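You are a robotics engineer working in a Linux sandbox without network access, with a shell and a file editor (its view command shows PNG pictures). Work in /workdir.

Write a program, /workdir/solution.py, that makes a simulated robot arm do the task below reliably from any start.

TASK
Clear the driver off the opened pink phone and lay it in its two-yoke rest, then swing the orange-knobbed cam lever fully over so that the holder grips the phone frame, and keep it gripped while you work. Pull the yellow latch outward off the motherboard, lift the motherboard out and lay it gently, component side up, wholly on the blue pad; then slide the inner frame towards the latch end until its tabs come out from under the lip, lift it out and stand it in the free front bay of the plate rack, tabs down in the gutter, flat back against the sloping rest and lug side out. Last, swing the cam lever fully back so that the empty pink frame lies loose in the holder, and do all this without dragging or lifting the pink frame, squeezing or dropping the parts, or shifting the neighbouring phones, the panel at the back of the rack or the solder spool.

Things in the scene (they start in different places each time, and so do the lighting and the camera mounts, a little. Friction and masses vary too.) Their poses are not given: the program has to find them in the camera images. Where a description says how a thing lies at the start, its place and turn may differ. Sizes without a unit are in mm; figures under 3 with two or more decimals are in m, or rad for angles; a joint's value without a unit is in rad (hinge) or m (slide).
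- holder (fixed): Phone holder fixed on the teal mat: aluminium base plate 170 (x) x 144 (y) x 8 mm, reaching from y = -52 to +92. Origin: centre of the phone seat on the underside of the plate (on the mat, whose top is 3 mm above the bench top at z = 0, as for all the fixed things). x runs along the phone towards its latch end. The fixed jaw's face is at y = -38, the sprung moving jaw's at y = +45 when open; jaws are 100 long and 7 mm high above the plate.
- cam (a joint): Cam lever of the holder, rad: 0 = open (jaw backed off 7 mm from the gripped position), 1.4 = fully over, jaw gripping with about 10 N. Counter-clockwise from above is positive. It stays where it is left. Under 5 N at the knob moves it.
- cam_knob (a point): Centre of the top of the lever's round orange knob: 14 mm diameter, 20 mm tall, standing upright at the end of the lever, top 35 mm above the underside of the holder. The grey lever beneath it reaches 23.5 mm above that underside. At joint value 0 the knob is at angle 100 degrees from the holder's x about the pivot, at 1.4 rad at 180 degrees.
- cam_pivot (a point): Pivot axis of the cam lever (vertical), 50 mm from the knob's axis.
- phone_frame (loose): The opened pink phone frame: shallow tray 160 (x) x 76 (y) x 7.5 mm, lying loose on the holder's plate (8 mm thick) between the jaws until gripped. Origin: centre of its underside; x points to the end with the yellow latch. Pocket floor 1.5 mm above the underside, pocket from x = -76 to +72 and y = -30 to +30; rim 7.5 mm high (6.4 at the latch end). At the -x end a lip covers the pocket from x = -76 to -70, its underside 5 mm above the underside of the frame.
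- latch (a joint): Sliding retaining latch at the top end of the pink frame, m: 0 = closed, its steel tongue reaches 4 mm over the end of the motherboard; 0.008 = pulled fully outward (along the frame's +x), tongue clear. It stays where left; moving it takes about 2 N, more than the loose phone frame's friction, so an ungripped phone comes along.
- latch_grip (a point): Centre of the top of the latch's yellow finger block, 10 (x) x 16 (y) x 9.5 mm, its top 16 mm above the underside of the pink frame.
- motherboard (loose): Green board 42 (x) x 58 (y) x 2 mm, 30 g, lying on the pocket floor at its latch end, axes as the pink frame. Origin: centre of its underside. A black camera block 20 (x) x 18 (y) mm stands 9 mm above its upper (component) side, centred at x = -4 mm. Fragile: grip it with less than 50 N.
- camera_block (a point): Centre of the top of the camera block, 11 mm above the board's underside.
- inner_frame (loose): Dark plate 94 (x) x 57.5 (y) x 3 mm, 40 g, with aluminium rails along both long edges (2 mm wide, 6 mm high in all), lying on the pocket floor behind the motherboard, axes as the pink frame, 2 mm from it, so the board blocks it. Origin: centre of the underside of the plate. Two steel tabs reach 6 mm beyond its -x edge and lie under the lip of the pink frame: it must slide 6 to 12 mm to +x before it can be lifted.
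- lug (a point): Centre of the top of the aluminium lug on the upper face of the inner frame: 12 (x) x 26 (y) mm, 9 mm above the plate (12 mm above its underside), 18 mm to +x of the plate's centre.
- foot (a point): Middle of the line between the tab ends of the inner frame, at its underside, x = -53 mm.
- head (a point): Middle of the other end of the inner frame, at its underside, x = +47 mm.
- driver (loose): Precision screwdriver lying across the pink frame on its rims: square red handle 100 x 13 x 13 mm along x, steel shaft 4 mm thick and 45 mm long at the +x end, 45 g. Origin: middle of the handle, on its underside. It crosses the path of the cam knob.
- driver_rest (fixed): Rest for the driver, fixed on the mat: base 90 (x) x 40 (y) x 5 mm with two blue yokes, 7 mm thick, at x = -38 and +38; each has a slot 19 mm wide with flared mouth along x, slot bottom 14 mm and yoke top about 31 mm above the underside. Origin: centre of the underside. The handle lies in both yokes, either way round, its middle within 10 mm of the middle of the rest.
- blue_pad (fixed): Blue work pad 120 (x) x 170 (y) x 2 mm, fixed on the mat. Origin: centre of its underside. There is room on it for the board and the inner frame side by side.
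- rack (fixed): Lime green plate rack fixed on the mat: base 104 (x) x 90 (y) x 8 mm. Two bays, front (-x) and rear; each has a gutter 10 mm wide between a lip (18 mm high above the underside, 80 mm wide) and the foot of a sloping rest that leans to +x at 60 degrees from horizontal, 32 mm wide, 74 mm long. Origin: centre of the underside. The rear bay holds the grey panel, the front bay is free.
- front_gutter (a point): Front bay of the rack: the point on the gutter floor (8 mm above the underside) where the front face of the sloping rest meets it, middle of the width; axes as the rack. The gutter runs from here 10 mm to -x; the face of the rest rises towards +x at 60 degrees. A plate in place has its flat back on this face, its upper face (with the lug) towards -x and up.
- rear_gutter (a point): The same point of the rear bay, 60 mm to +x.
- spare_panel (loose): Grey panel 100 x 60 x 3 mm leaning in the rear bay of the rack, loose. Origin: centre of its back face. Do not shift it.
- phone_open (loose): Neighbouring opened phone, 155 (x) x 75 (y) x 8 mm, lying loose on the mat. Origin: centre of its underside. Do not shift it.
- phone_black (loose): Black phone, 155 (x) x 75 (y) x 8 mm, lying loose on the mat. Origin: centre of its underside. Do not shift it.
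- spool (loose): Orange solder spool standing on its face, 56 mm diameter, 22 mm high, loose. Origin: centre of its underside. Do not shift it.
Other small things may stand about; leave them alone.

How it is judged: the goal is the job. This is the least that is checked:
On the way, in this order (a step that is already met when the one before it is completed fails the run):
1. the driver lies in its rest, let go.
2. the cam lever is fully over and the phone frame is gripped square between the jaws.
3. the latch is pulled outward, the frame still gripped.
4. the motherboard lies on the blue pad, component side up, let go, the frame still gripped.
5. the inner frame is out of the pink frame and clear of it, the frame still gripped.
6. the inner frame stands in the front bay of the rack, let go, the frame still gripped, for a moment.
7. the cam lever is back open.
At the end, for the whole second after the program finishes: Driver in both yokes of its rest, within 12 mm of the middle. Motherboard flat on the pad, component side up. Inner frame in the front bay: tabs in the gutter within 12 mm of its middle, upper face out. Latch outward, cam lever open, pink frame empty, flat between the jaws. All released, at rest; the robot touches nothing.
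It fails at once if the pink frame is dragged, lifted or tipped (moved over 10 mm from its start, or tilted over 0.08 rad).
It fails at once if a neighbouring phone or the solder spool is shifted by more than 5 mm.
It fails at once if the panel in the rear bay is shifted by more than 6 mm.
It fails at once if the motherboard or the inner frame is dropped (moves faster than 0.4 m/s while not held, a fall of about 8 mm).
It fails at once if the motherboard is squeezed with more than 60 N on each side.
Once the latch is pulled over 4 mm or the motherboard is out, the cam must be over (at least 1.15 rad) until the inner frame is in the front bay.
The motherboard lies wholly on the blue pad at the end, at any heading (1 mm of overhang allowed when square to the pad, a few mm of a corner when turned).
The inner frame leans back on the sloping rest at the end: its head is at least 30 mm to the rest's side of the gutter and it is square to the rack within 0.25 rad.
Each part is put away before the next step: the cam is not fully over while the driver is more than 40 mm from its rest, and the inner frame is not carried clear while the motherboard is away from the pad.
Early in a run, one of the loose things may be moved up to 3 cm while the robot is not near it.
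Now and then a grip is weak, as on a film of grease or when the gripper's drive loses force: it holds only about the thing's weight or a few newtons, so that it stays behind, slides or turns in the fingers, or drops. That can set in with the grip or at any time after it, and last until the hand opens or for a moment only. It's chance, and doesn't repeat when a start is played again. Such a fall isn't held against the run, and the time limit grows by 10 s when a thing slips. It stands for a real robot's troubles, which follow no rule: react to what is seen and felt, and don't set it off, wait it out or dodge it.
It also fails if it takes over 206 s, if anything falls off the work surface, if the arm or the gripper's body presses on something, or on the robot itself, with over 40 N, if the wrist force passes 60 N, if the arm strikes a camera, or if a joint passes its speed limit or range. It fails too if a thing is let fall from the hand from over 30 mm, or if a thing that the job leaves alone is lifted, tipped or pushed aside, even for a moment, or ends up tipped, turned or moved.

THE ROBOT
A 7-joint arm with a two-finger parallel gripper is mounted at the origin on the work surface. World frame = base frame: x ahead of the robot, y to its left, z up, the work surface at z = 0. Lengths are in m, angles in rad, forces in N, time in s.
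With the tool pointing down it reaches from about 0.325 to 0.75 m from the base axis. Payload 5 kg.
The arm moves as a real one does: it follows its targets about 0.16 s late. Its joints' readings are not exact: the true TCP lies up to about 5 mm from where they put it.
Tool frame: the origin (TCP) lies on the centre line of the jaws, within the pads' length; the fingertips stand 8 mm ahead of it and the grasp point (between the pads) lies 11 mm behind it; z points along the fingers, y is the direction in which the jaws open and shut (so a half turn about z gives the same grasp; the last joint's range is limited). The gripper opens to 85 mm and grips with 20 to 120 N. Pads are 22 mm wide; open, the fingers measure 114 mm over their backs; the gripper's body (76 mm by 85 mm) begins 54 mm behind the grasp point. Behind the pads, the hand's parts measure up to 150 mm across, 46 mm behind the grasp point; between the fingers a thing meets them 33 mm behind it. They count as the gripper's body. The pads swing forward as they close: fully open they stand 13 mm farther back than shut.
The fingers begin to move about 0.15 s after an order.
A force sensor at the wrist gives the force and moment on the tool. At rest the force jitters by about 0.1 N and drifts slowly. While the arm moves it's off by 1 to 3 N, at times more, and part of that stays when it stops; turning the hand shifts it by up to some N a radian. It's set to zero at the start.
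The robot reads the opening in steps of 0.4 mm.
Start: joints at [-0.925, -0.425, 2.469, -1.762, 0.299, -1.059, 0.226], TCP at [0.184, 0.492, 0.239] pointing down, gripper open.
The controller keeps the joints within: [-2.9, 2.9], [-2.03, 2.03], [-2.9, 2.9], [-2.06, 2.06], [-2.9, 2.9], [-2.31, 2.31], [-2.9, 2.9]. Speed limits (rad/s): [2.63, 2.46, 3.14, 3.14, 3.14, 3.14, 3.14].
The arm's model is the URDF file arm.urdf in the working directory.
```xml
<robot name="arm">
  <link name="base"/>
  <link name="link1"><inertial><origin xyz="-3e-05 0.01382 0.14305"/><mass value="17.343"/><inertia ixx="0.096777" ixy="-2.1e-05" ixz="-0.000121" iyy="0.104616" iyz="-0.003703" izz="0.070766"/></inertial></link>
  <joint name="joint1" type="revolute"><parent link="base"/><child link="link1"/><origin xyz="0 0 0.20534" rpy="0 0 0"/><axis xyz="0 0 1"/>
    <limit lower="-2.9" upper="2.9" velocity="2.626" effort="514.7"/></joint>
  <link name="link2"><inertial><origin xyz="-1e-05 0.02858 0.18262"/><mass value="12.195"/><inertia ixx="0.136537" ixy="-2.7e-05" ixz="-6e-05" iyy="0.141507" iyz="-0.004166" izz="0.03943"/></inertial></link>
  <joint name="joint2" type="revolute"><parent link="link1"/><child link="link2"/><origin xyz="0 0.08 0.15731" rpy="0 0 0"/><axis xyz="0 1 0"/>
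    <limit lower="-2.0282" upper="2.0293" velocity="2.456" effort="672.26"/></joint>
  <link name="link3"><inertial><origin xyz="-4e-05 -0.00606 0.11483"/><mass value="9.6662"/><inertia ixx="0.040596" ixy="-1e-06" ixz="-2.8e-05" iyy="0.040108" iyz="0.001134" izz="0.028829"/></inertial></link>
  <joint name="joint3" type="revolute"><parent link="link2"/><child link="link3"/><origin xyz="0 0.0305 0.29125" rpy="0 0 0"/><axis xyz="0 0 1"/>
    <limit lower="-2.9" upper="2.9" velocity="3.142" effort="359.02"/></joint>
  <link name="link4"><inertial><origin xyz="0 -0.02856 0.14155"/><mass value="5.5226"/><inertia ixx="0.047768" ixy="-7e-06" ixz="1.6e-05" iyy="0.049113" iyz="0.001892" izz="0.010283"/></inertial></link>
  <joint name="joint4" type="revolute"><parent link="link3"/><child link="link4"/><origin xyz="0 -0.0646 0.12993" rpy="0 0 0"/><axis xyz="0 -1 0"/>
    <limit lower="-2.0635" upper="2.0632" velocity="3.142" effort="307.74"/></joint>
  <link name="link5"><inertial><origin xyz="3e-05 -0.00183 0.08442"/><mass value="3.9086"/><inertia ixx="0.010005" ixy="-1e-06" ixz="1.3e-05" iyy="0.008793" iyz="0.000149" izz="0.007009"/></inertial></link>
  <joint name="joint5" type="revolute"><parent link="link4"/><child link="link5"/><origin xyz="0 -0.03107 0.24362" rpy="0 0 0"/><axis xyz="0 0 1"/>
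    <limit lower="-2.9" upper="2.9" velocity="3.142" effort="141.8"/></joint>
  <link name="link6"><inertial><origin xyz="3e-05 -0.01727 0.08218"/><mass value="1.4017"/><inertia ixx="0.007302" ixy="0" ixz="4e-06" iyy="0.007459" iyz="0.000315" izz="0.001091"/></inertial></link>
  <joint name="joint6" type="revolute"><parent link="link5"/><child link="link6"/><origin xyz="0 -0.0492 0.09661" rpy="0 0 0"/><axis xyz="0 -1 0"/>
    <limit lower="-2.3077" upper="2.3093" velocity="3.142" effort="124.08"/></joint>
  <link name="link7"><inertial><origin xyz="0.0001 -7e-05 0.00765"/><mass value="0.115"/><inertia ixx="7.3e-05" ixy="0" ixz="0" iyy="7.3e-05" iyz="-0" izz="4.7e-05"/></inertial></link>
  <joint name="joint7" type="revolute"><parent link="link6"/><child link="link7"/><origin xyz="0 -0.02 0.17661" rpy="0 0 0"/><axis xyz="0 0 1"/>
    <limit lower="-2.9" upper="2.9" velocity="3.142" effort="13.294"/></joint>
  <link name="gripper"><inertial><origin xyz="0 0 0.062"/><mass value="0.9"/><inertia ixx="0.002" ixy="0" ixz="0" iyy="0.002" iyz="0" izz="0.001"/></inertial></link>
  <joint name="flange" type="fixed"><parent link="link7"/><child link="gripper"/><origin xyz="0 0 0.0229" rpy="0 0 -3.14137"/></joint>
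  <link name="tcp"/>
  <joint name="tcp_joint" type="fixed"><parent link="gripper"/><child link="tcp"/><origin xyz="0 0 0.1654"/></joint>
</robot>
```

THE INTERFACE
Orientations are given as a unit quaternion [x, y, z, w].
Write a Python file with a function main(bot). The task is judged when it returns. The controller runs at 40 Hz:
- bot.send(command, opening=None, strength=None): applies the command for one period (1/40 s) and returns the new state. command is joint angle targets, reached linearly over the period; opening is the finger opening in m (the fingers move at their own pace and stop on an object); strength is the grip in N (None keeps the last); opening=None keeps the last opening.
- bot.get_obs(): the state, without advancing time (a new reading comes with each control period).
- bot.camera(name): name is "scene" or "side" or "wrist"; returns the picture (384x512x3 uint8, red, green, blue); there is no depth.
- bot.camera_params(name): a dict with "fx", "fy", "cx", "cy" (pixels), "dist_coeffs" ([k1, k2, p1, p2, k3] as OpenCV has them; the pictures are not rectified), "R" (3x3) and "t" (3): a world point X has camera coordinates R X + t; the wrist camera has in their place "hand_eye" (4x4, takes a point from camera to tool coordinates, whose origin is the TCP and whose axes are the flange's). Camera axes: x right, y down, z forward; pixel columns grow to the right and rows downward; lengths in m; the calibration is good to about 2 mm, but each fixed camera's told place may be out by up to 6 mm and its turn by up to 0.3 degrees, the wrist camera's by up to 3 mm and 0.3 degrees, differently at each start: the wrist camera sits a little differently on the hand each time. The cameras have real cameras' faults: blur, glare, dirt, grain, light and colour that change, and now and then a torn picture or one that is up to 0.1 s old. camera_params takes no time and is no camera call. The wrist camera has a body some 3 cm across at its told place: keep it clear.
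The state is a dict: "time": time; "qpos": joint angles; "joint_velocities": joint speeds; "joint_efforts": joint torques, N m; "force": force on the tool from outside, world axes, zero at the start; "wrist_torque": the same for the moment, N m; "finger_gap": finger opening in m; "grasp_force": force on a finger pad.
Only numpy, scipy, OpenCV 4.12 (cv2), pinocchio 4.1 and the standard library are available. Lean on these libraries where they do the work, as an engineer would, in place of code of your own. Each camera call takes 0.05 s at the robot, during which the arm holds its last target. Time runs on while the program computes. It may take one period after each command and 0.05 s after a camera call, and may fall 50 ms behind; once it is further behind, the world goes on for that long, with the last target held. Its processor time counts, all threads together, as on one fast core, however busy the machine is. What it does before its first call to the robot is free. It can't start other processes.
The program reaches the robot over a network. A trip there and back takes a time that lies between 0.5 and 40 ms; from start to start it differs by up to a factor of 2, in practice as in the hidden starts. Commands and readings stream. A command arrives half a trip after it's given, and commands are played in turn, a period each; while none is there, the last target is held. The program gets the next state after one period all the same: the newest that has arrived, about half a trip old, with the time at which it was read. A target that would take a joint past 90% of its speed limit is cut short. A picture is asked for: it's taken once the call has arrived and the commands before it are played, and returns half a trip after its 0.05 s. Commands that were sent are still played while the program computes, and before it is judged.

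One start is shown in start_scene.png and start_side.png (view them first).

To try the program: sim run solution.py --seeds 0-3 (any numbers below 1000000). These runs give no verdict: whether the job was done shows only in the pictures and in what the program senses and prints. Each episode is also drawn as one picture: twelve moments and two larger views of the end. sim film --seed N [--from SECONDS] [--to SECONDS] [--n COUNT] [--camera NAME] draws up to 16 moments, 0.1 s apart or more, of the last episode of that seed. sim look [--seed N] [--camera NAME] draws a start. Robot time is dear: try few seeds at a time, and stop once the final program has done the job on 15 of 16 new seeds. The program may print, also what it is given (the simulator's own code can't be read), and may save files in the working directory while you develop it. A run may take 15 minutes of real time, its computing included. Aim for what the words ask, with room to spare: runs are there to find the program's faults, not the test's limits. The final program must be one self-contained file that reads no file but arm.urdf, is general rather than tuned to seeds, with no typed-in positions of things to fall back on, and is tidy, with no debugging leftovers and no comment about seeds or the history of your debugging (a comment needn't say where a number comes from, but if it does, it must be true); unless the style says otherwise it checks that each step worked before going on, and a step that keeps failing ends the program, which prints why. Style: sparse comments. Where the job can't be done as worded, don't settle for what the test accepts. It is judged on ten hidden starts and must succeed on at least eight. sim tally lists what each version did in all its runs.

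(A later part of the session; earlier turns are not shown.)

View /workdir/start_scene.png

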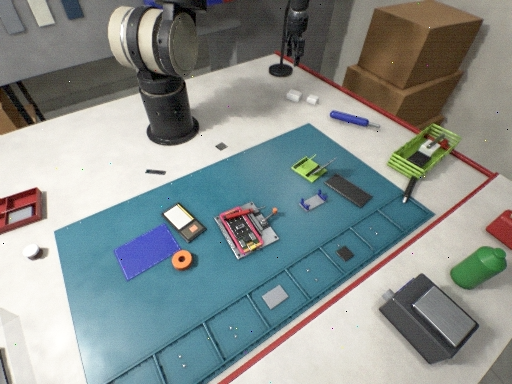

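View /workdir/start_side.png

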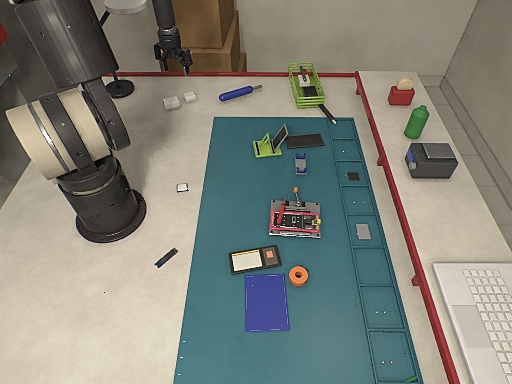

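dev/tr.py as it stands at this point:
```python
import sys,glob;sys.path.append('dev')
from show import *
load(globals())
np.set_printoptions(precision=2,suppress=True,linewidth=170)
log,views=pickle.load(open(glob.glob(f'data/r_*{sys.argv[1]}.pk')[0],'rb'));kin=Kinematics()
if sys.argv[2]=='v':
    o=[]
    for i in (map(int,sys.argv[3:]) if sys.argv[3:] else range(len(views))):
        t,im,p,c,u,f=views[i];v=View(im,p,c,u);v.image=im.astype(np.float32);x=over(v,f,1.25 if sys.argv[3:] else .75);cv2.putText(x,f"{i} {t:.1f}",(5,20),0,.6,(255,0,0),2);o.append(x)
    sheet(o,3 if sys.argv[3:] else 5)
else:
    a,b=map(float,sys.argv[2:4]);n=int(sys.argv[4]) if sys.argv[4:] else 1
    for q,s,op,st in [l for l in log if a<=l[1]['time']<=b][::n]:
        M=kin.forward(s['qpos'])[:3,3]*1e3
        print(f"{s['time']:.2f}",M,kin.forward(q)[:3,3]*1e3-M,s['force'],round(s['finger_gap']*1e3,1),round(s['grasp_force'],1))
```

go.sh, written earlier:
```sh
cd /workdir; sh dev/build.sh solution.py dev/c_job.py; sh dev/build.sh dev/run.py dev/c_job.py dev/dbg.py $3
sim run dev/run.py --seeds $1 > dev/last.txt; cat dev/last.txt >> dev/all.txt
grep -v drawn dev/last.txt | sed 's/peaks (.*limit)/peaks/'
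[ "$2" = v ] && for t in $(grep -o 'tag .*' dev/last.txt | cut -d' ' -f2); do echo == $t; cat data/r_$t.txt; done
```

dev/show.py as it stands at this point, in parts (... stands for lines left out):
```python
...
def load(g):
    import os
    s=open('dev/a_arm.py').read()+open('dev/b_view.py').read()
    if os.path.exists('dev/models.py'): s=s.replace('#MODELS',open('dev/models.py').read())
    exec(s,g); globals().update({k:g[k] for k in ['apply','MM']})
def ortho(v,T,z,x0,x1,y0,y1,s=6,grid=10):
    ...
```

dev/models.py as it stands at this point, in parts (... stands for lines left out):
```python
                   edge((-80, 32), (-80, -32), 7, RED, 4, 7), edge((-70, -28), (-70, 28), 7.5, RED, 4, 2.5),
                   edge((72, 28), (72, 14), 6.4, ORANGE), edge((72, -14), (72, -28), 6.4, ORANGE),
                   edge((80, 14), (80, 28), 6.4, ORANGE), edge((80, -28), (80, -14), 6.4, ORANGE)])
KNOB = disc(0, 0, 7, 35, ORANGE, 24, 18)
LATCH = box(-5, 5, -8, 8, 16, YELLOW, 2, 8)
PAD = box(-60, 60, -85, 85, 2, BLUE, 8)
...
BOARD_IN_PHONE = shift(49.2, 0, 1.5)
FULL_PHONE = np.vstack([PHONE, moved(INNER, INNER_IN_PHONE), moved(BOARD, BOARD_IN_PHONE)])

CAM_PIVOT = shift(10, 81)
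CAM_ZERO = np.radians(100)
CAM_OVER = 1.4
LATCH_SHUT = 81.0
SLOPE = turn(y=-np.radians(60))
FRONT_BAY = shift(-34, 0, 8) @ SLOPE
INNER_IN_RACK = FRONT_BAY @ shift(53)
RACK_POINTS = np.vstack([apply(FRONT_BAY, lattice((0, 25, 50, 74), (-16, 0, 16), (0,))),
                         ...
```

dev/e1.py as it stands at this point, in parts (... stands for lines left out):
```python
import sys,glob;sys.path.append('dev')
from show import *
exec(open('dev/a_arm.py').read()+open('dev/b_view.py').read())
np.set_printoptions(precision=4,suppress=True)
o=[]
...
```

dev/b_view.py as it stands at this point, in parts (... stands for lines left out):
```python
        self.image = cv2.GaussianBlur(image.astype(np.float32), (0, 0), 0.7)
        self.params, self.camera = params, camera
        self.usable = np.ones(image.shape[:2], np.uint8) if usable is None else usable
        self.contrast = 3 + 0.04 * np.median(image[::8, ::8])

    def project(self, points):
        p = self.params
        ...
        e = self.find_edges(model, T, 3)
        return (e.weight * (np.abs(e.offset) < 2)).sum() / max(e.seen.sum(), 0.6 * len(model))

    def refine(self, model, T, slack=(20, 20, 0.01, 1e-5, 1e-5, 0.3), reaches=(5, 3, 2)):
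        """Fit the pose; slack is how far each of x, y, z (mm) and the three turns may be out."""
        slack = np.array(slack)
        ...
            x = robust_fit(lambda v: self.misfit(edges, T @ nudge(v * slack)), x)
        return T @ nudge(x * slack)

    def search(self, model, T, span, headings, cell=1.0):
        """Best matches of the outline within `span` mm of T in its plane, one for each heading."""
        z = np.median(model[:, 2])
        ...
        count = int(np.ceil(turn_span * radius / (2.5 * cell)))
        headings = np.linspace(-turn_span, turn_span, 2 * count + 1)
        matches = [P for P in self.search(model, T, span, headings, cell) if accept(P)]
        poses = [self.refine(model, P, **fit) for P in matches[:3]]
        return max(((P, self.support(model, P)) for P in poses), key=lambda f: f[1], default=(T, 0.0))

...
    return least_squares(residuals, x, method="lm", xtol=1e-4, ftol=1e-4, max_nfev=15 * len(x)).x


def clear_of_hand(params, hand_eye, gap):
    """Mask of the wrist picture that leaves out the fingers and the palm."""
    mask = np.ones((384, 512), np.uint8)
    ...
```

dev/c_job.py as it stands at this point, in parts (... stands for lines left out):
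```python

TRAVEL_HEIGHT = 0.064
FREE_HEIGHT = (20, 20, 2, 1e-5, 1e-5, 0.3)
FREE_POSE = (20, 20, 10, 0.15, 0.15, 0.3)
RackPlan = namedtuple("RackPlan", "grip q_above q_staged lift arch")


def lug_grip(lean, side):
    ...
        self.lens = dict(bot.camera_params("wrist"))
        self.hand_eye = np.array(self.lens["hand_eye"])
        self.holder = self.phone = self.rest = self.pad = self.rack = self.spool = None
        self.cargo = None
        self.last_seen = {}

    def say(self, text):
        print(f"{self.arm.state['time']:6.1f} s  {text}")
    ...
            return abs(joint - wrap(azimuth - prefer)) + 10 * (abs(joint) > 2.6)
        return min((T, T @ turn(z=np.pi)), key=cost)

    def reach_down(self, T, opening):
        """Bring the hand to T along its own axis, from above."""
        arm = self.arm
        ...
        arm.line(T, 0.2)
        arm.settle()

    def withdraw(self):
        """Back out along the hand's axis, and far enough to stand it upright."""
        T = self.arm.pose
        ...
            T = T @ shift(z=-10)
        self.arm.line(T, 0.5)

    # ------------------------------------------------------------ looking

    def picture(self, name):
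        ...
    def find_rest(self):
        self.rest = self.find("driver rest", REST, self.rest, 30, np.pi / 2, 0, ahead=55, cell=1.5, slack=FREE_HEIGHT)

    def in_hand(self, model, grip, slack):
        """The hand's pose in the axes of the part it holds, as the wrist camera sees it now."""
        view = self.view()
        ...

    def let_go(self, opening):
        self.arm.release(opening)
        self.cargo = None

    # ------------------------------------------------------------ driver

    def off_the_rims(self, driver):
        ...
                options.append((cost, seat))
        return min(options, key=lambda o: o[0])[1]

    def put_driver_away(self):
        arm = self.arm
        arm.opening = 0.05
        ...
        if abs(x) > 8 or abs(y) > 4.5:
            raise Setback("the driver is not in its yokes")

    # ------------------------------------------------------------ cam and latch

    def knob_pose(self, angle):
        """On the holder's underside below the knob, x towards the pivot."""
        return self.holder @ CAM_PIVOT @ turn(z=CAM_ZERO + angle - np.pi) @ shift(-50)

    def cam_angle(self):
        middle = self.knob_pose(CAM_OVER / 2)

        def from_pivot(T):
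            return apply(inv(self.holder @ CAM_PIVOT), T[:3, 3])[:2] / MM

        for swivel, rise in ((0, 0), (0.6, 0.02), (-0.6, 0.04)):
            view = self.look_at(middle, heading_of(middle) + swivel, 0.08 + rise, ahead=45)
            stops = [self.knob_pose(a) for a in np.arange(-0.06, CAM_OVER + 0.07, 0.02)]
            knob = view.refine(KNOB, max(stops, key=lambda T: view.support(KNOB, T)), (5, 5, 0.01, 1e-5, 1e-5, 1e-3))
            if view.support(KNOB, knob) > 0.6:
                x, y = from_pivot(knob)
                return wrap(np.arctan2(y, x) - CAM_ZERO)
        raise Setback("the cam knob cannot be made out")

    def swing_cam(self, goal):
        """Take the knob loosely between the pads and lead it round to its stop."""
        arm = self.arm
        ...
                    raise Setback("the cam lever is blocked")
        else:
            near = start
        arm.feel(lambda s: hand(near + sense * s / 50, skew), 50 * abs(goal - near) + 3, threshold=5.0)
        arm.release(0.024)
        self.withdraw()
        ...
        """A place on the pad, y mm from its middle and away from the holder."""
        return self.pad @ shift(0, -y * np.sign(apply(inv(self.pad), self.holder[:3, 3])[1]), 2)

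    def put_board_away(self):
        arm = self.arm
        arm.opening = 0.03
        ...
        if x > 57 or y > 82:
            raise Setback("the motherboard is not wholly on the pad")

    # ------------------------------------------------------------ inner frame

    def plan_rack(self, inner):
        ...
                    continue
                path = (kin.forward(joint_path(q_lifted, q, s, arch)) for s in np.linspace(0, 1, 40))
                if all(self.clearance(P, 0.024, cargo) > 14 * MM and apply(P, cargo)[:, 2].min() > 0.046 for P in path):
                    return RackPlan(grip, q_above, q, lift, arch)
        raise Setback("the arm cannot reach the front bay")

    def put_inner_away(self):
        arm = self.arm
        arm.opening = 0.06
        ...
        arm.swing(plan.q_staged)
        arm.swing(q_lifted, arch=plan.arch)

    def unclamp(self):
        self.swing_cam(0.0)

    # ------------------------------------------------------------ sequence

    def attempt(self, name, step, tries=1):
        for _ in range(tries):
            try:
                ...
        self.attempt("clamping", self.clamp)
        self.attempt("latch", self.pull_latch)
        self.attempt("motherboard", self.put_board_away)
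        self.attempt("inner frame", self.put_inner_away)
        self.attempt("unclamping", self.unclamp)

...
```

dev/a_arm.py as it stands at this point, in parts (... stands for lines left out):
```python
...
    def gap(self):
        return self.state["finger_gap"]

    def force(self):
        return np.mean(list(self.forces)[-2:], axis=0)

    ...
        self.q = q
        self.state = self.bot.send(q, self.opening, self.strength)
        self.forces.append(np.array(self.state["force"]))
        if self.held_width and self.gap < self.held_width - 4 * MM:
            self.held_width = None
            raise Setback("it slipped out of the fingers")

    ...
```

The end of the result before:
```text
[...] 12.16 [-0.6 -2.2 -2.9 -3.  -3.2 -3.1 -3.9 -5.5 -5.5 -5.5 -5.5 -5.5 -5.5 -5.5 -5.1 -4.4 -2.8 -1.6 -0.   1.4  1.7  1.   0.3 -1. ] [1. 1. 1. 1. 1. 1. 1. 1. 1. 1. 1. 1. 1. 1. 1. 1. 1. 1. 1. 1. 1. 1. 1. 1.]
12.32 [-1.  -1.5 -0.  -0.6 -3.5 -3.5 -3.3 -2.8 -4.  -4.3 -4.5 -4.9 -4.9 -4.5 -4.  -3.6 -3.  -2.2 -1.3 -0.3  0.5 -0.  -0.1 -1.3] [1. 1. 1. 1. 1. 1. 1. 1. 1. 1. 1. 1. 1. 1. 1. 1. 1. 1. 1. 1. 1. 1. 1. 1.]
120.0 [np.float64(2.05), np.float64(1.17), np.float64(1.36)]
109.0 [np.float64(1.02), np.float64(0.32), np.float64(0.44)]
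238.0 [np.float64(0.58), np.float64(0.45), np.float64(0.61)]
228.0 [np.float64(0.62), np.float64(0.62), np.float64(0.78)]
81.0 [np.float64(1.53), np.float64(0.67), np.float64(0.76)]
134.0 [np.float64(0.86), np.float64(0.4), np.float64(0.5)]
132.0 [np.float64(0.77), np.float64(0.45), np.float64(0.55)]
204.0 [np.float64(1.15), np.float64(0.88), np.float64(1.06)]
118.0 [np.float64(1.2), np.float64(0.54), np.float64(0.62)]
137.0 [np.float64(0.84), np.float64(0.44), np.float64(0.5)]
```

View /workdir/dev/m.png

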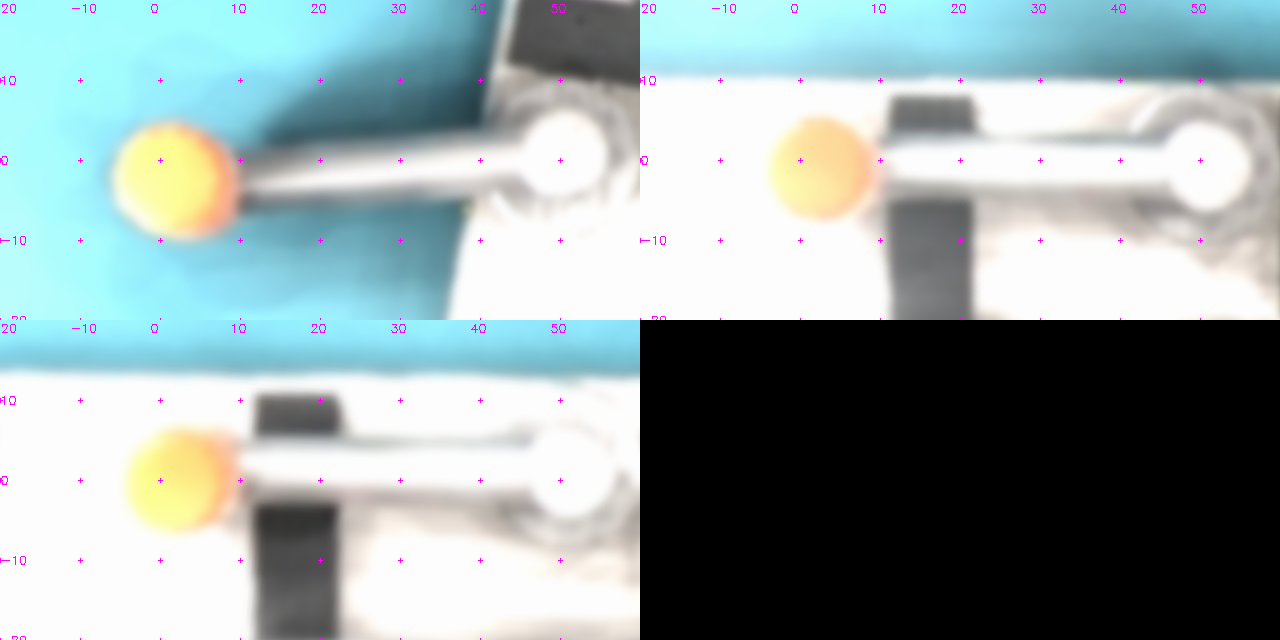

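```bash
cd /workdir; python3 - <<'E'
s=open('dev/models.py').read()
s=s.replace('disc(0, 0, 7, 35, ORANGE, 24, 18)','disc(0, 0, 6.7, 33, ORANGE, 24, 10)').replace('shift(10, 81)','shift(10, 80.5)')
open('dev/models.py','w').write(s)
s=open('dev/b_view.py').read()
s=s.replace('''        self.contrast = 3 + 0.04 * np.median(image[::8, ::8])
''','''        grain = np.median(np.abs((self.image[::4, 2:] - self.image[::4, :-2]) @ BRIGHT))
        self.contrast = 2 + 3 * grain + 0.02 * np.median(image[::8, ::8])
''')
open('dev/b_view.py','w').write(s)
s=open('dev/c_job.py').read()
a=s.index("    def cam_angle");b=s.index("    def swing_cam")
s=s[:a]+'''    def cam_angle(self):
        def from_pivot(T):
            return complex(*apply(inv(self.holder @ CAM_PIVOT), T[:3, 3])[:2] / MM)

        middle = self.knob_pose(CAM_OVER / 2)
        knob = self.find("cam knob", KNOB, middle, 40, 0, heading_of(middle), 0.08, ahead=50,
                         accept=lambda T: abs(abs(from_pivot(T)) - 50) < 5, slack=(5, 5, 0.01, 1e-5, 1e-5, 1e-3))
        return wrap(np.angle(from_pivot(knob)) - CAM_ZERO)

'''+s[b:]
s=s.replace("50 * abs(goal - near) + 3, threshold=5.0)","50 * abs(goal - near) + 3.5, speed=5.0)")
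open('dev/c_job.py','w').write(s)
E
sh dev/go.sh 0 v | tail -n +1 | grep -v "FULL_PHONE\|HOLDER"
```

```text
seed 0: ran (29.24 s, 0.9 s of it while the program computed)
  peaks: {'wrist_N': 16.84, 'joint_speed': 0.62}
  printed:
      27.9 s  driver: it slipped out of the fingers
      27.9 s  giving up: driver failed 1 times
    tag 60_-7_37720
1 run
== 60_-7_37720
   6.2  v 3 locate RACK [ 4.17 10.65  0.   -0.    0.   12.42] 0.88
   6.3  v 3 locate PAD [3.09 2.86 0.   0.   0.   3.25] 1.0
  20.0    feel 9.08 of 18 peak 19.1
  20.8 cal [ 3.01 -0.9  -1.14 -0.33 -0.06  0.21] 347.7 [602.28 -70.11   2.97   0.1   -0.18 -10.14] rack [525.17 312.65   3.    -0.     0.    12.42]
  23.2  v 9 locate REST [ 4.68  3.62  1.56  0.   -0.   90.69] 0.85
  25.1  v 10 locate DRIVER [ 2.74 12.   -0.   -0.    0.   -2.08] 0.83
  27.3    grip 12.3 24.9 [-0.37  1.7   8.2 ] 9.2
  27.9 driver: it slipped out of the fingers
  27.9 giving up: driver failed 1 times
```

```bash
cd /workdir; python3 dev/tr.py 37720 27.1 28; sim film --seed 0 --from 27 --to 29 --n 8 --camera wrist; cp $(ls -t pics/* | head -1) dev/m.png
```

View /workdir/dev/m.png

```text
27.11 [565.64 -42.63  29.3 ] [-0.21  0.02 -0.11] [-1.5  -0.01 -0.28] 13.9 0.0
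27.13 [565.68 -42.65  29.35] [-0.25  0.03 -0.16] [-2.17  0.51  7.23] 12.3 24.7
27.16 [565.67 -42.66  29.34] [-0.25  0.04 -0.15] [-1.77  1.51  8.94] 12.3 25.0
27.18 [565.67 -42.65  29.34] [-0.25  0.04 -0.15] [-1.9   1.5   8.24] 12.3 24.9
27.21 [565.67 -42.66  29.34] [-0.25  0.04 -0.16] [-2.06  1.57  7.83] 12.3 24.9
27.23 [565.67 -42.65  29.34] [-0.25  0.04 -0.16] [-1.95  1.65  7.98] 12.3 24.9
27.26 [565.67 -42.66  29.34] [-0.25  0.04 -0.16] [-1.86  1.64  7.98] 12.3 24.9
27.28 [565.71 -42.67  29.39] [-0.29  0.06 -0.2 ] [-2.8   1.63 15.31] 11.1 52.6
27.31 [565.67 -42.67  29.36] [-0.25  0.06 -0.14] [-0.7   0.03 -0.66] 11.1 50.8
27.33 [565.63 -42.67  29.34] [-0.21  0.06 -0.03] [-1.33  0.19 -1.08] 11.1 50.9
27.36 [565.62 -42.66  29.34] [-0.2   0.05  0.13] [-1.43  0.12 -0.95] 11.1 50.9
27.38 [565.63 -42.66  29.34] [-0.2   0.05  0.36] [-1.39  0.1  -0.73] 12.3 23.0
27.41 [565.63 -42.66  29.34] [-0.2   0.05  0.68] [-1.43  0.02 -0.79] 12.7 13.2
27.43 [565.63 -42.67  29.34] [-0.21  0.05  1.09] [-1.23  0.15 -0.19] 12.7 5.0
27.46 [565.63 -42.66  29.34] [-0.21  0.05  1.58] [-1.41  0.05 -0.45] 12.7 3.2
27.48 [565.64 -42.66  29.36] [-0.21  0.05  2.14] [-1.45  0.18 -0.39] 12.7 3.0
27.51 [565.6  -42.67  29.41] [-0.18  0.05  2.73] [-0.97  0.36 -0.33] 12.7 3.0
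27.53 [565.48 -42.68  29.52] [-0.05  0.07  3.33] [-1.09  0.2  -0.37] 12.7 2.9
27.56 [565.28 -42.7   29.69] [0.14 0.09 3.91] [-1.37  0.23 -0.56] 12.7 2.9
27.58 [565.08 -42.72  29.95] [0.34 0.11 4.43] [-1.41  0.48 -0.43] 12.7 2.8
27.61 [564.89 -42.75  30.31] [0.53 0.13 4.87] [-1.42  0.44 -0.39] 12.7 2.8
27.63 [564.75 -42.77  30.77] [0.67 0.16 5.22] [-1.76  0.47 -0.43] 12.7 2.7
27.66 [564.63 -42.81  31.32] [0.79 0.19 5.45] [-1.5   0.53 -0.66] 12.7 2.7
27.68 [564.54 -42.84  31.98] [0.88 0.23 5.55] [-1.7   0.08 -1.27] 12.7 2.6
27.71 [564.47 -42.87  32.71] [0.95 0.26 5.52] [-1.71  0.34 -0.4 ] 12.7 2.5
27.73 [564.49 -42.91  33.54] [0.93 0.3  5.34] [-1.77  0.07 -0.81] 12.7 2.3
27.76 [564.58 -42.95  34.45] [0.84 0.33 5.  ] [-1.9   0.43 -0.34] 12.7 2.2
27.78 [564.75 -42.98  35.4 ] [0.67 0.37 4.54] [-1.98  0.68 -0.03] 12.7 2.0
27.81 [564.97 -43.02  36.37] [0.46 0.41 3.98] [-1.55  0.39  0.01] 12.7 1.8
27.83 [565.2  -43.05  37.33] [0.22 0.43 3.35] [-1.82  0.82 -0.38] 12.7 1.5
27.86 [565.41 -43.03  38.23] [0.01 0.42 2.68] [-1.73  0.29 -0.19] 12.7 1.8
27.88 [565.6  -43.01  39.06] [-0.18  0.4   2.  ] [-1.67  0.37 -0.4 ] 12.7 2.3
27.91 [565.74 -42.98  39.79] [-0.32  0.37  1.36] [-0.97 -0.11 -0.21] 10.3 0.0
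27.93 [565.86 -42.97  40.42] [-0.43  0.35  0.76] [-1.96 -0.15 -0.25] 6.4 0.0
picture: /workdir/pics/part_0_0.png
```

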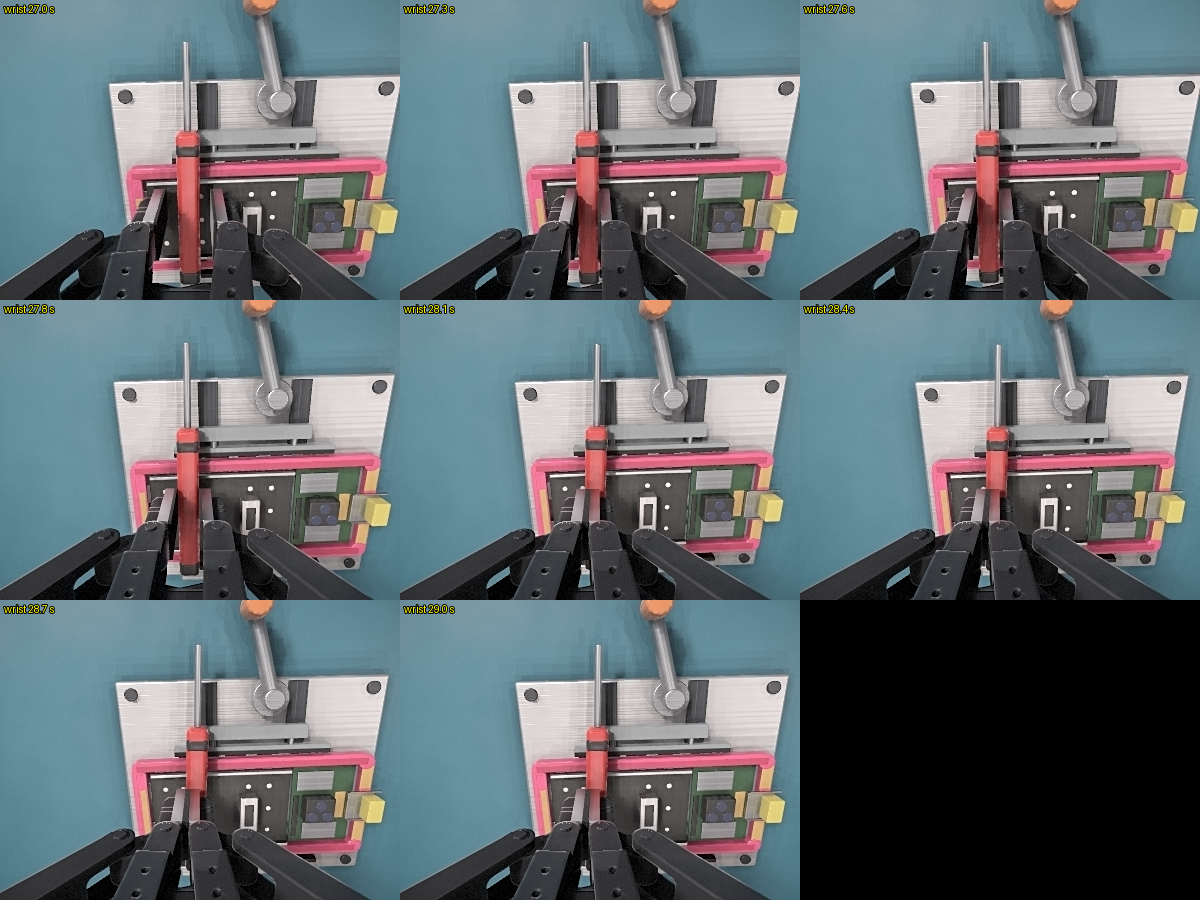

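```bash
cd /workdir; python3 - <<'E'
def sub(s,a,b,new):
    i=s.index(a);j=s.index(b,i) if b else len(s);return s[:i]+new+s[j:]
s=open('dev/b_view.py').read()
s=sub(s,"    def refine(","    def search(","")
s=s.replace("self.refine(model, P, **fit)","refine([self], model, P, **fit)")
s=s.replace('''def clear_of_hand(''','''def refine(views, model, T, slack=(20, 20, 0.01, 1e-5, 1e-5, 0.3), reaches=(5, 3, 2)):
    """Fit a pose to the edges; slack is how far x, y, z (mm) and the three turns may be out."""
    slack, x = np.array(slack), np.zeros(6)
    for reach in reaches:
        found = [(view, view.find_edges(model, T @ nudge(x * slack), reach)) for view in views]
        x = robust_fit(lambda v: np.concatenate([view.misfit(e, T @ nudge(v * slack)) for view, e in found]), x)
    return T @ nudge(x * slack)


def clear_of_hand(''')
open('dev/b_view.py','w').write(s)

s=open('dev/a_arm.py').read()
s=s.replace('''    def force(self):''','''    @property
    def grip_is_weak(self):
        return self.state["grasp_force"] < 10

    def force(self):''')
s=s.replace('''        if self.held_width and self.gap < self.held_width - 4 * MM:
            self.held_width = None''','''        if self.held_width and self.gap < self.held_width - 4 * MM:
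            self.held_width, self.opening = None, self.held_width + 10 * MM''')
open('dev/a_arm.py','w').write(s)

s=open('dev/c_job.py').read()
s=s.replace('''RackPlan = namedtuple("RackPlan", "grip q_above q_staged lift arch")
''','''RackPlan = namedtuple("RackPlan", "grip q_staged lift arch")

# play: how a part can move between the pads, as a slack for the pose fit.
Part = namedtuple("Part", "name model points width strength play")
THE_DRIVER = Part("driver", DRIVER, DRIVER_POINTS, 13 * MM, 45, (3, 0.5, 1.5, 1e-3, 0.08, 0.01))
THE_BOARD = Part("motherboard", BOARD, BOARD_POINTS, 20 * MM, 26, (0.5, 2, 2, 0.08, 0.01, 0.02))
THE_INNER = Part("inner frame", INNER, INNER_POINTS, 12 * MM, 36, (0.5, 2, 2, 0.08, 0.01, 0.02))
''').replace("RackPlan(grip, q_above, q, lift","RackPlan(grip, q, lift").replace("FREE_POSE = (20, 20, 10, 0.15, 0.15, 0.3)\n","")
s=s.replace('''        self.cargo = None
        self.last_seen = {}
''','''        self.part = self.grip = self.picked_at = None
        self.left_at = {}
        self.way_back = None

    @property
    def cargo(self):
        return apply(inv(self.grip), self.part.points) if self.arm.held_width and self.part else None
''')
s=sub(s,"    def in_hand(","    # ------------------------------------------------------------ driver",'''    def find_again(self, part):
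        """Find a part that has slipped or been set down: it may lie at any height, turn or tilt."""
        tilt = 1e-3 if part is THE_DRIVER else 0.15
        slack = (20, 20, 10, tilt, 0.15, 0.3)
        accept = self.off_the_rims if part is THE_DRIVER else lambda pose: True
        self.arm.opening = 0.085
        centre = self.left_at[part.name][:3, 3]
        for heading, height, span in ((0, 0.11, 50), (0.9, 0.17, 100), (-0.9, 0.22, 140)):
            heading += np.arctan2(centre[1], centre[0])
            view = self.look_at(level(centre, 0), heading, height, ahead=15)
            T, support = max((view.locate(part.model, at_height(level(centre, 0), z), span, np.pi, 1.2, accept,
                                          slack=slack) for z in (0.004, 0.018)), key=lambda f: f[1])
            if support < 0.5:
                continue
            views = [view, self.look_at(T, heading, 0.08, ahead=50), self.look_at(T, heading + 0.8, 0.08, ahead=10)]
            T = refine(views, part.model, T, slack, reaches=(12, 7, 4, 2))
            if np.median([v.support(part.model, T) for v in views]) > 0.55:
                return T
        raise Failure(f"the {part.name} cannot be found right side up")

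    # ------------------------------------------------------------ holding parts

    def take(self, part, pose, grip):
        arm = self.arm
        if part.name in self.left_at:
            self.reach_down(pose @ grip @ shift(z=-14), part.width + 11 * MM)
            if arm.touch(arm.pose[:3, 2], 14, speed=6.0) is not None:
                arm.line(arm.pose @ shift(z=-1))
        else:
            self.reach_down(pose @ grip, part.width + 11 * MM)
        self.part, self.grip, self.picked_at = part, inv(pose) @ arm.pose, arm.pose
        arm.grip(part.width)
        if arm.grip_is_weak:
            raise Setback("the grip is weak")

    def lift(self):
        self.arm.strength = self.part.strength
        self.arm.line(shift(z=12) @ self.arm.pose, 0.15)
        if self.check_grip() or self.arm.grip_is_weak:
            raise Setback("the grip is weak")

    def in_hand(self, part, grip):
        """The hand's pose in the axes of the part it holds, as the wrist camera sees it now."""
        view = self.view()
        hand = view.camera @ inv(self.hand_eye)
        best = (None, 0.0)
        for swivel in (0, 0.15, -0.15, 0.3, -0.3, 0.5, -0.5):
            T = refine([view], part.model, hand @ turn(y=swivel) @ inv(grip), part.play, reaches=(10, 6, 3, 2))
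            best = max(best, (T, view.support(part.model, T) - 0.05 * bool(swivel)), key=lambda f: f[1])
            if best[1] > 0.55:
                break
        return inv(best[0]) @ hand if best[1] > 0.4 else None

    def check_grip(self):
        """Whether the part has moved in the fingers; if so, take note of where it is now."""
        seen = self.in_hand(self.part, self.grip)
        if seen is None:
            return False
        distance, angle = separation(seen, self.grip)
        shifted = distance > 3.5 * MM or angle > 0.07
        if shifted:
            self.grip = seen
        return shifted

    def let_go(self):
        part = self.part
        self.left_at[part.name] = self.arm.measured @ inv(self.grip)
        self.part = None
        self.arm.release(part.width + 11 * MM)
        return self.left_at[part.name]

    def set_down(self):
        """Put the held part back where it was taken or, once it is under way, on the pad."""
        arm = self.arm
        if separation(arm.pose, self.picked_at)[0] < 20 * MM:
            depth = (arm.pose[2, 3] - self.picked_at[2, 3]) / MM
        else:
            self.back_out()
            self.travel(self.facing(level(self.pad_spot(-42)[:3, 3] + 0.07 * UP,
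                                          heading_of(self.pad @ self.grip)) @ DOWN))
            depth = (apply(arm.pose, self.cargo)[:, 2].min() - self.pad[2, 3]) / MM + 3
        if depth > 1:
            arm.touch(-UP, depth, speed=7.0)

''')
s=sub(s,"    def put_driver_away(","    # ------------------------------------------------------------ cam",'''    def driver_is_away(self, driver):
        T = inv(self.rest) @ driver
        x, y, z = T[:3, 3] / MM
        if abs(x) < 8 and abs(y) < 4.5 and abs(z - 14) < 3.5 and abs(T[0, 0]) > 0.995:
            self.say(f"driver in its rest, {abs(x):.1f} mm from the middle")
            return True
        return False

    def put_driver_away(self):
        arm = self.arm
        height = 10.5
        if THE_DRIVER.name in self.left_at:
            driver = self.find_again(THE_DRIVER)
            if self.driver_is_away(driver):
                return
        else:
            arm.opening = 0.05
            across = self.facing(self.phone @ shift(-30, 10, 7.5) @ turn(z=np.pi / 2), np.sign(self.rest[1, 3]))
            driver = self.find("driver", DRIVER, across, 70, np.pi, heading_of(across), 0.1, need=0.65,
                               cell=1.5, accept=self.off_the_rims)
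        lug = apply(inv(driver) @ self.phone @ INNER_IN_PHONE, lattice((12, 24), range(-13, 14, 4), (12,))) / MM
        if (np.abs(lug[:, :2] - (4, 0)) < (13, 22)).all(1).any():
            height = max(height, lug[:, 2].max() + 9.5)
        self.take(THE_DRIVER, driver, inv(driver) @ self.facing(driver @ shift(4, 0, height) @ DOWN))
        self.lift()
        hand = self.driver_seat(self.grip) @ self.grip
        self.approach(hand)
        if self.check_grip():
            hand = self.driver_seat(self.grip) @ self.grip
        margin = 4 + 14 * (abs(hand[2, 1]) > 0.2)
        self.descend(shift(z=margin) @ hand)
        arm.touch(-UP, margin + 3, speed=2.5 + margin / 6)
        self.let_go()
        self.withdraw()
        arm.opening = 0.04
        driver = self.find("driver", DRIVER, self.rest @ shift(z=14), 25, np.pi, heading_of(arm.pose), ahead=25,
                           slack=(20, 20, 1, 1e-3, 0.01, 0.3))
        if not self.driver_is_away(driver):
            raise Setback("it is not in its yokes")

''')
s=sub(s,"    def reach_down(","    def withdraw(",'''    def approach(self, T):
        """Go to where the hand can run down its own axis to T."""
        arm = self.arm
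        above = T @ shift(z=-max(20, (TRAVEL_HEIGHT - T[2, 3]) / MM / -T[2, 2]))
        self.hover(level(above[:3, 3], heading_of(T)) @ DOWN)
        if T[2, 2] > -0.999:
            arm.line(T @ shift(z=(arm.pose[2, 3] - T[2, 3]) / T[2, 2] / MM))

    def descend(self, T):
        self.arm.line(T, 0.2)
        self.arm.settle()

    def reach_down(self, T, opening):
        if self.clearance(T, opening) <= 0:
            raise Setback("the rack is in the way")
        self.arm.opening = opening
        self.approach(T)
        if abs(self.arm.gap - opening) > 3 * MM:
            self.arm.fingers_still()
        self.descend(T)

''')
s=s.replace('''    # ------------------------------------------------------------ looking''','''    def back_out(self):
        """Return to a downward hand at travelling height from wherever the arm is."""
        arm = self.arm
        if self.way_back is None:
            self.withdraw()
        else:
            plan, q_lifted = self.way_back
            self.way_back = None
            self.stand_off()
            arm.swing(plan.q_staged, bool(self.part))
            arm.swing(q_lifted, bool(self.part), plan.arch)

    # ------------------------------------------------------------ looking''')
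s=sub(s,"    def put_board_away(","    # ------------------------------------------------------------ inner",'''    def board_is_away(self, board):
        x, y, z = np.abs(apply(inv(self.pad) @ board, BOARD_POINTS)).max(0) / MM
        if x < 55 and y < 80 and z < 9:
            self.say(f"motherboard on the pad, {min(60 - x, 85 - y):.0f} mm inside its edge")
            return True
        return False

    def put_board_away(self):
        arm = self.arm
        side = turn(z=np.pi / 2 * np.sign(self.pad[1, 3]))
        if THE_BOARD.name in self.left_at:
            board = self.find_again(THE_BOARD)
            if self.board_is_away(board):
                return
        else:
            guess = self.phone @ BOARD_IN_PHONE
            board = self.find("motherboard", BOARD, guess, 8, 0.1, heading_of(guess @ side), ahead=40)
        self.take(THE_BOARD, board, inv(board) @ self.facing(board @ shift(-4, 0, 12.5) @ side @ DOWN))
        self.lift()
        spot = at_height(self.pad_spot(30), self.holder[2, 3] + 2 * MM)
        if self.facing(spot @ self.grip)[:3, 0] @ (spot @ self.grip)[:3, 0] < 0:
            spot = spot @ turn(z=np.pi)
        self.approach(spot @ self.grip)
        self.check_grip()
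        self.descend(shift(z=5) @ spot @ self.grip)
        arm.touch(-UP, 11, speed=2.0, threshold=2.5)
        board = self.let_go()
        self.withdraw()
        if not self.board_is_away(self.find("motherboard", BOARD, board, 10, 0.1, heading_of(arm.pose))):
            raise Setback("it is not wholly on the pad")

''')
s=sub(s,"    def put_inner_away(","    def unclamp(",'''    def stand_off(self):
        """Draw the hand straight back from the sloping rest."""
        seat = self.rack @ INNER_IN_RACK
        short = 45 - apply(inv(seat), self.arm.pose[:3, 3])[2] / MM
        if short > 2:
            self.arm.line(shift(*(short * seat[:3, 2])) @ self.arm.pose)

    def lower_into_bay(self):
        """Feel for the sloping rest, then slide down it until the tabs meet the gutter floor."""
        arm = self.arm
        seat = self.rack @ INNER_IN_RACK
        along, out = seat[:3, 0], seat[:3, 2]
        arm.line(seat @ shift(20, 0, 6) @ self.grip)
        arm.line(seat @ shift(8, 0, 5) @ self.grip, 0.1)
        if arm.grip_is_weak or arm.touch(-out, 10, threshold=2.5) is None:
            arm.line(seat @ shift(8, 0, 1.5) @ self.grip)
        else:
            arm.line(shift(*(0.7 * out)) @ arm.pose)
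        arm.touch(-along, 14, threshold=2.5)
        return self.let_go()

    def inner_in_bay(self, guess):
        """Where the wrist camera sees the inner frame near the front bay, if it does."""
        self.stand_off()
        view = self.view()
        inner, support = max((view.locate(INNER, T, 20, 0.3, slack=(10, 10, 4, 0.08, 0.1, 0.2), reaches=(8, 5, 3, 2))
                              for T in (guess, self.rack @ INNER_IN_RACK)), key=lambda f: f[1])
        return inner if support > 0.45 else None

    def inner_is_away(self, inner):
        T = inv(self.rack @ FRONT_BAY) @ inner @ shift(-53)
        up, aside, out = T[:3, 3] / MM
        angle = separation(T, np.eye(4))[1]
        if abs(up) < 7 and abs(aside) < 9 and abs(out) < 10 and angle < 0.17:
            self.say(f"inner frame in the front bay, {abs(aside):.1f} mm from the middle, {angle:.2f} rad off square")
            return True
        return False

    def put_inner_away(self):
        arm = self.arm
        if THE_INNER.name in self.left_at:
            inner = self.find_again(THE_INNER)
            plan = self.plan_rack(inner)
        else:
            arm.opening = 0.06
            guess = self.phone @ INNER_IN_PHONE
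            plan = self.plan_rack(guess)
            inner = self.find("inner frame", INNER, guess, 14, 0.05, heading_of(guess @ plan.grip), ahead=40)
        self.take(THE_INNER, inner @ shift(0.5), plan.grip)
        in_phone = inv(self.phone) @ inner
        slide = INNER_FREE - in_phone[0, 3] / MM
        if np.less(separation(in_phone, INNER_IN_PHONE), (12 * MM, 0.06)).all() and slide > 0:
            arm.line(shift(*(slide * self.phone[:3, 0])) @ arm.pose, 0.03)
            if self.check_grip() or arm.grip_is_weak:
                raise Setback("the grip is weak")
        self.lift()
        arm.line(at_height(arm.pose, plan.lift))
        self.way_back = plan, arm.q
        try:
            arm.swing(plan.q_staged, True, plan.arch)
        except Setback:
            self.let_go()
            arm.swing(self.way_back[1], arch=plan.arch / 2)
            self.way_back = None
            raise
        rack, support = self.view().locate(RACK, self.rack, 10, 0, slack=(4, 4, 2, 1e-5, 1e-5, 0.01))
        if support > 0.4 and separation(rack, self.rack)[0] < 9 * MM:
            self.rack = rack
        for _ in range(3):
            try:
                self.check_grip()
                placed = self.lower_into_bay()
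            except Setback:
                if arm.held_width:
                    raise
                placed = self.let_go()
            inner = self.inner_in_bay(placed)
            if inner is None:
                break
            if self.inner_is_away(inner):
                return self.back_out()
            self.part, self.grip = THE_INNER, plan.grip
            arm.line(inner @ shift(z=14) @ plan.grip)
            arm.touch(-inner[:3, 2], 13, speed=6.0)
            arm.grip(THE_INNER.width)
            arm.line(shift(z=20) @ arm.pose, 0.15)
            arm.line(self.kin.forward(plan.q_staged))
        raise Setback("it is not in the front bay")

''')
s=sub(s,"    def attempt(","    def run(",'''    def recover(self):
        """Empty the hand and bring it clear, ready for another try."""
        for _ in range(3):
            try:
                if self.part and self.arm.held_width:
                    self.set_down()
                if self.part:
                    self.let_go()
                else:
                    self.arm.release(min(0.085, max(self.arm.gap + 6 * MM, 0.024)))
                if self.rack is not None:
                    self.back_out()
                return
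            except Setback as setback:
                self.say(f"recovering: {setback}")
        raise Failure("the hand cannot be brought clear")

    def attempt(self, name, step, tries=4):
        for _ in range(tries):
            try:
                return step()
            except Setback as setback:
                self.say(f"{name}: {setback}")
                self.recover()
        raise Failure(f"{name} failed {tries} times")

''')
s=s.replace('''    def find_again(''','''    def find_rack(self):
        self.rack = self.find("rack", RACK, self.rack, 15, 0.1, heading_of(self.rack), 0.13, ahead=25,
                              slack=FREE_HEIGHT)

    def find_again(''').replace('''        self.attempt("inner frame"''','''        self.attempt("finding the rack", self.find_rack)
        self.attempt("inner frame"''')
open('dev/c_job.py','w').write(s)
s=open('dev/models.py').read().replace("LATCH_SHUT = 81.0\n","LATCH_SHUT = 81.0\nINNER_FREE = -12.5\n");open('dev/models.py','w').write(s)
E
sh dev/go.sh 0 v | grep -v "FULL_PHONE\|HOLDER"
```

```text
seed 0: ran (139.1 s, 1.71 s of it while the program computed)
  peaks: {'wrist_N': 23.07, 'joint_speed': 0.62}
  printed:
      30.8 s  driver: the grip is weak
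      54.5 s  driver in its rest, 0.4 mm from the middle
      67.3 s  cam at 1.41 rad
      79.1 s  latch 6.9 mm out
      94.5 s  motherboard on the pad, 26 mm inside its edge
     121.8 s  inner frame in the front bay, 2.0 mm from the middle, 0.02 rad off square
     137.4 s  cam at -0.05 rad
     137.4 s  done
    tag 60_-7_27360
1 run
== 60_-7_27360
   6.0  v 3 locate RACK [ 4.17 10.65  0.   -0.    0.   12.42] 0.88
   6.0  v 3 locate PAD [3.09 2.86 0.   0.   0.   3.25] 1.0
  19.6    feel 9.06 of 18 peak 17.5
  20.4 cal [ 3.   -0.91 -1.22 -0.34 -0.04  0.18] 347.8 [602.3  -70.11   2.99   0.12  -0.19 -10.1 ] rack [525.17 312.65   3.    -0.     0.    12.42]
  22.9  v 9 locate REST [  4.68   3.67   1.81   0.     0.   -89.3 ] 0.85
  25.6  v 10 locate DRIVER [ -3.02 -10.71   0.    -0.    -0.   176.9 ] 0.61
  27.2  v 11 locate DRIVER [ -3.65 -11.     0.    -0.    -0.   177.65] 0.77
  29.7    grip 12.3 23.6 [-0.41  0.36  6.71] 12.7
  31.1  v 12 in_hand [-1.79  0.07  1.11 -0.    4.06 -0.09] 0.51
  31.1 driver: the grip is weak
  33.4    feel 11.79 of 12.3 peak 27.7
  36.9  v 13 locate DRIVER [-2.84  4.51  4.99 -6.54  8.35 80.07] 0.74
  37.1  v 13 locate DRIVER [-0.65  2.46 -0.37 -3.61  4.61 78.82] 0.73
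  44.9    feel None of 14 peak 0.6
  45.3    grip 12.3 22.4 [-0.1   0.06  0.12] 12.1
  46.6  v 16 in_hand [ 0.06 -0.09 -0.53 -0.   -0.33  0.06] 0.59
  49.5  v 17 in_hand [ 0.89  0.05 -0.08 -0.   -1.69  0.05] 0.51
  52.6    feel 3.81 of 7 peak 9.9
  54.8  v 18 locate DRIVER [   0.44    0.03    0.91    0.31    0.01 -179.68] 0.89
  54.8 driver in its rest, 0.4 mm from the middle
  58.3  v 19 locate KNOB [10.12 30.76  0.   -0.   -0.   -0.  ] 0.92
  64.7    feel 3.79 of 6.5 peak 5.1
  67.5  v 20 locate KNOB [ 13.76 -31.1   -0.    -0.     0.    -0.  ] 0.79
  67.5 cam at 1.41 rad
  70.7  v 22 locate LATCH [-4.67 -1.4  -0.    0.    0.   -0.  ] 1.0
  73.2    grip 14.7 20.4 [-0.61 -2.45  1.28] 9.1
  76.7    feel None of 8.3 peak 1.7
  79.3  v 23 locate LATCH [ 2.92 -1.39 -0.    0.    0.   -0.  ] 1.0
  79.3 latch 6.9 mm out
  81.4  v 24 locate BOARD [ 0.18 -0.85  0.    0.   -0.    0.01] 0.99
  83.6    grip 19.1 22.5 [-0.42  0.44  1.9 ] 7.0
  84.9  v 25 in_hand [-0.15 -0.4   2.67  1.62 -0.05 -0.04] 0.61
  88.0  v 26 in_hand [-0.02 -0.68  2.32  0.91 -0.02 -0.04] 0.49
  92.3    feel 4.62 of 11 peak 9.2
  94.6  v 27 locate BOARD [ 0.41 -0.03  0.    0.   -0.    0.3 ] 0.67
  94.6 motherboard on the pad, 26 mm inside its edge
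  97.0  v 28 locate RACK [ 4.28 -0.83  2.48 -0.    0.   -0.46] 0.96
  97.1 plan (array([ 18.  ,  -1.02,  17.38, 107.68, 107.68, -33.31]), array([ 1.19,  1.04, -0.1 , -1.87, -1.41, -1.08,  0.98]), 0.14, 0.2)
  99.5  v 29 locate INNER [-0.26  0.42 -0.    0.   -0.   -0.14] 0.99
 102.9    grip 10.7 20.5 [-0.21  0.37  1.87] 3.6
 104.5  v 30 in_hand [ 0.06 -1.3  -0.2   0.13  0.39  0.13] 0.71
 105.9  v 31 in_hand [ 0.07 -1.37 -0.29  0.3   0.37  0.07] 0.72
 111.1  v 32 locate RACK [-2.11 -0.31 -3.66 -0.   -0.   -0.02] 0.64
 111.5  v 33 in_hand [ 0.33 -1.03  0.05 -0.21  0.4   0.33] 0.64
 115.7    feel 6.1 of 10 peak 7.8
 120.2    feel 8.04 of 14 peak 6.3
 121.9  v 34 locate INNER [-0.08 -1.67 -1.62 -0.35  1.03  0.55] 0.96
 122.0  v 34 locate INNER [-0.1  -1.5  -1.68 -0.34  1.05  0.57] 0.96
 122.0 inner frame in the front bay, 2.0 mm from the middle, 0.02 rad off square
 127.4  v 35 locate KNOB [ 13.92 -31.02  -0.    -0.    -0.     0.  ] 0.83
 134.9    feel 5.21 of 6.5 peak 10.5
 137.6  v 36 locate KNOB [12.85 34.33  0.   -0.   -0.   -0.  ] 1.0
 137.6 cam at -0.05 rad
 137.6 done
```

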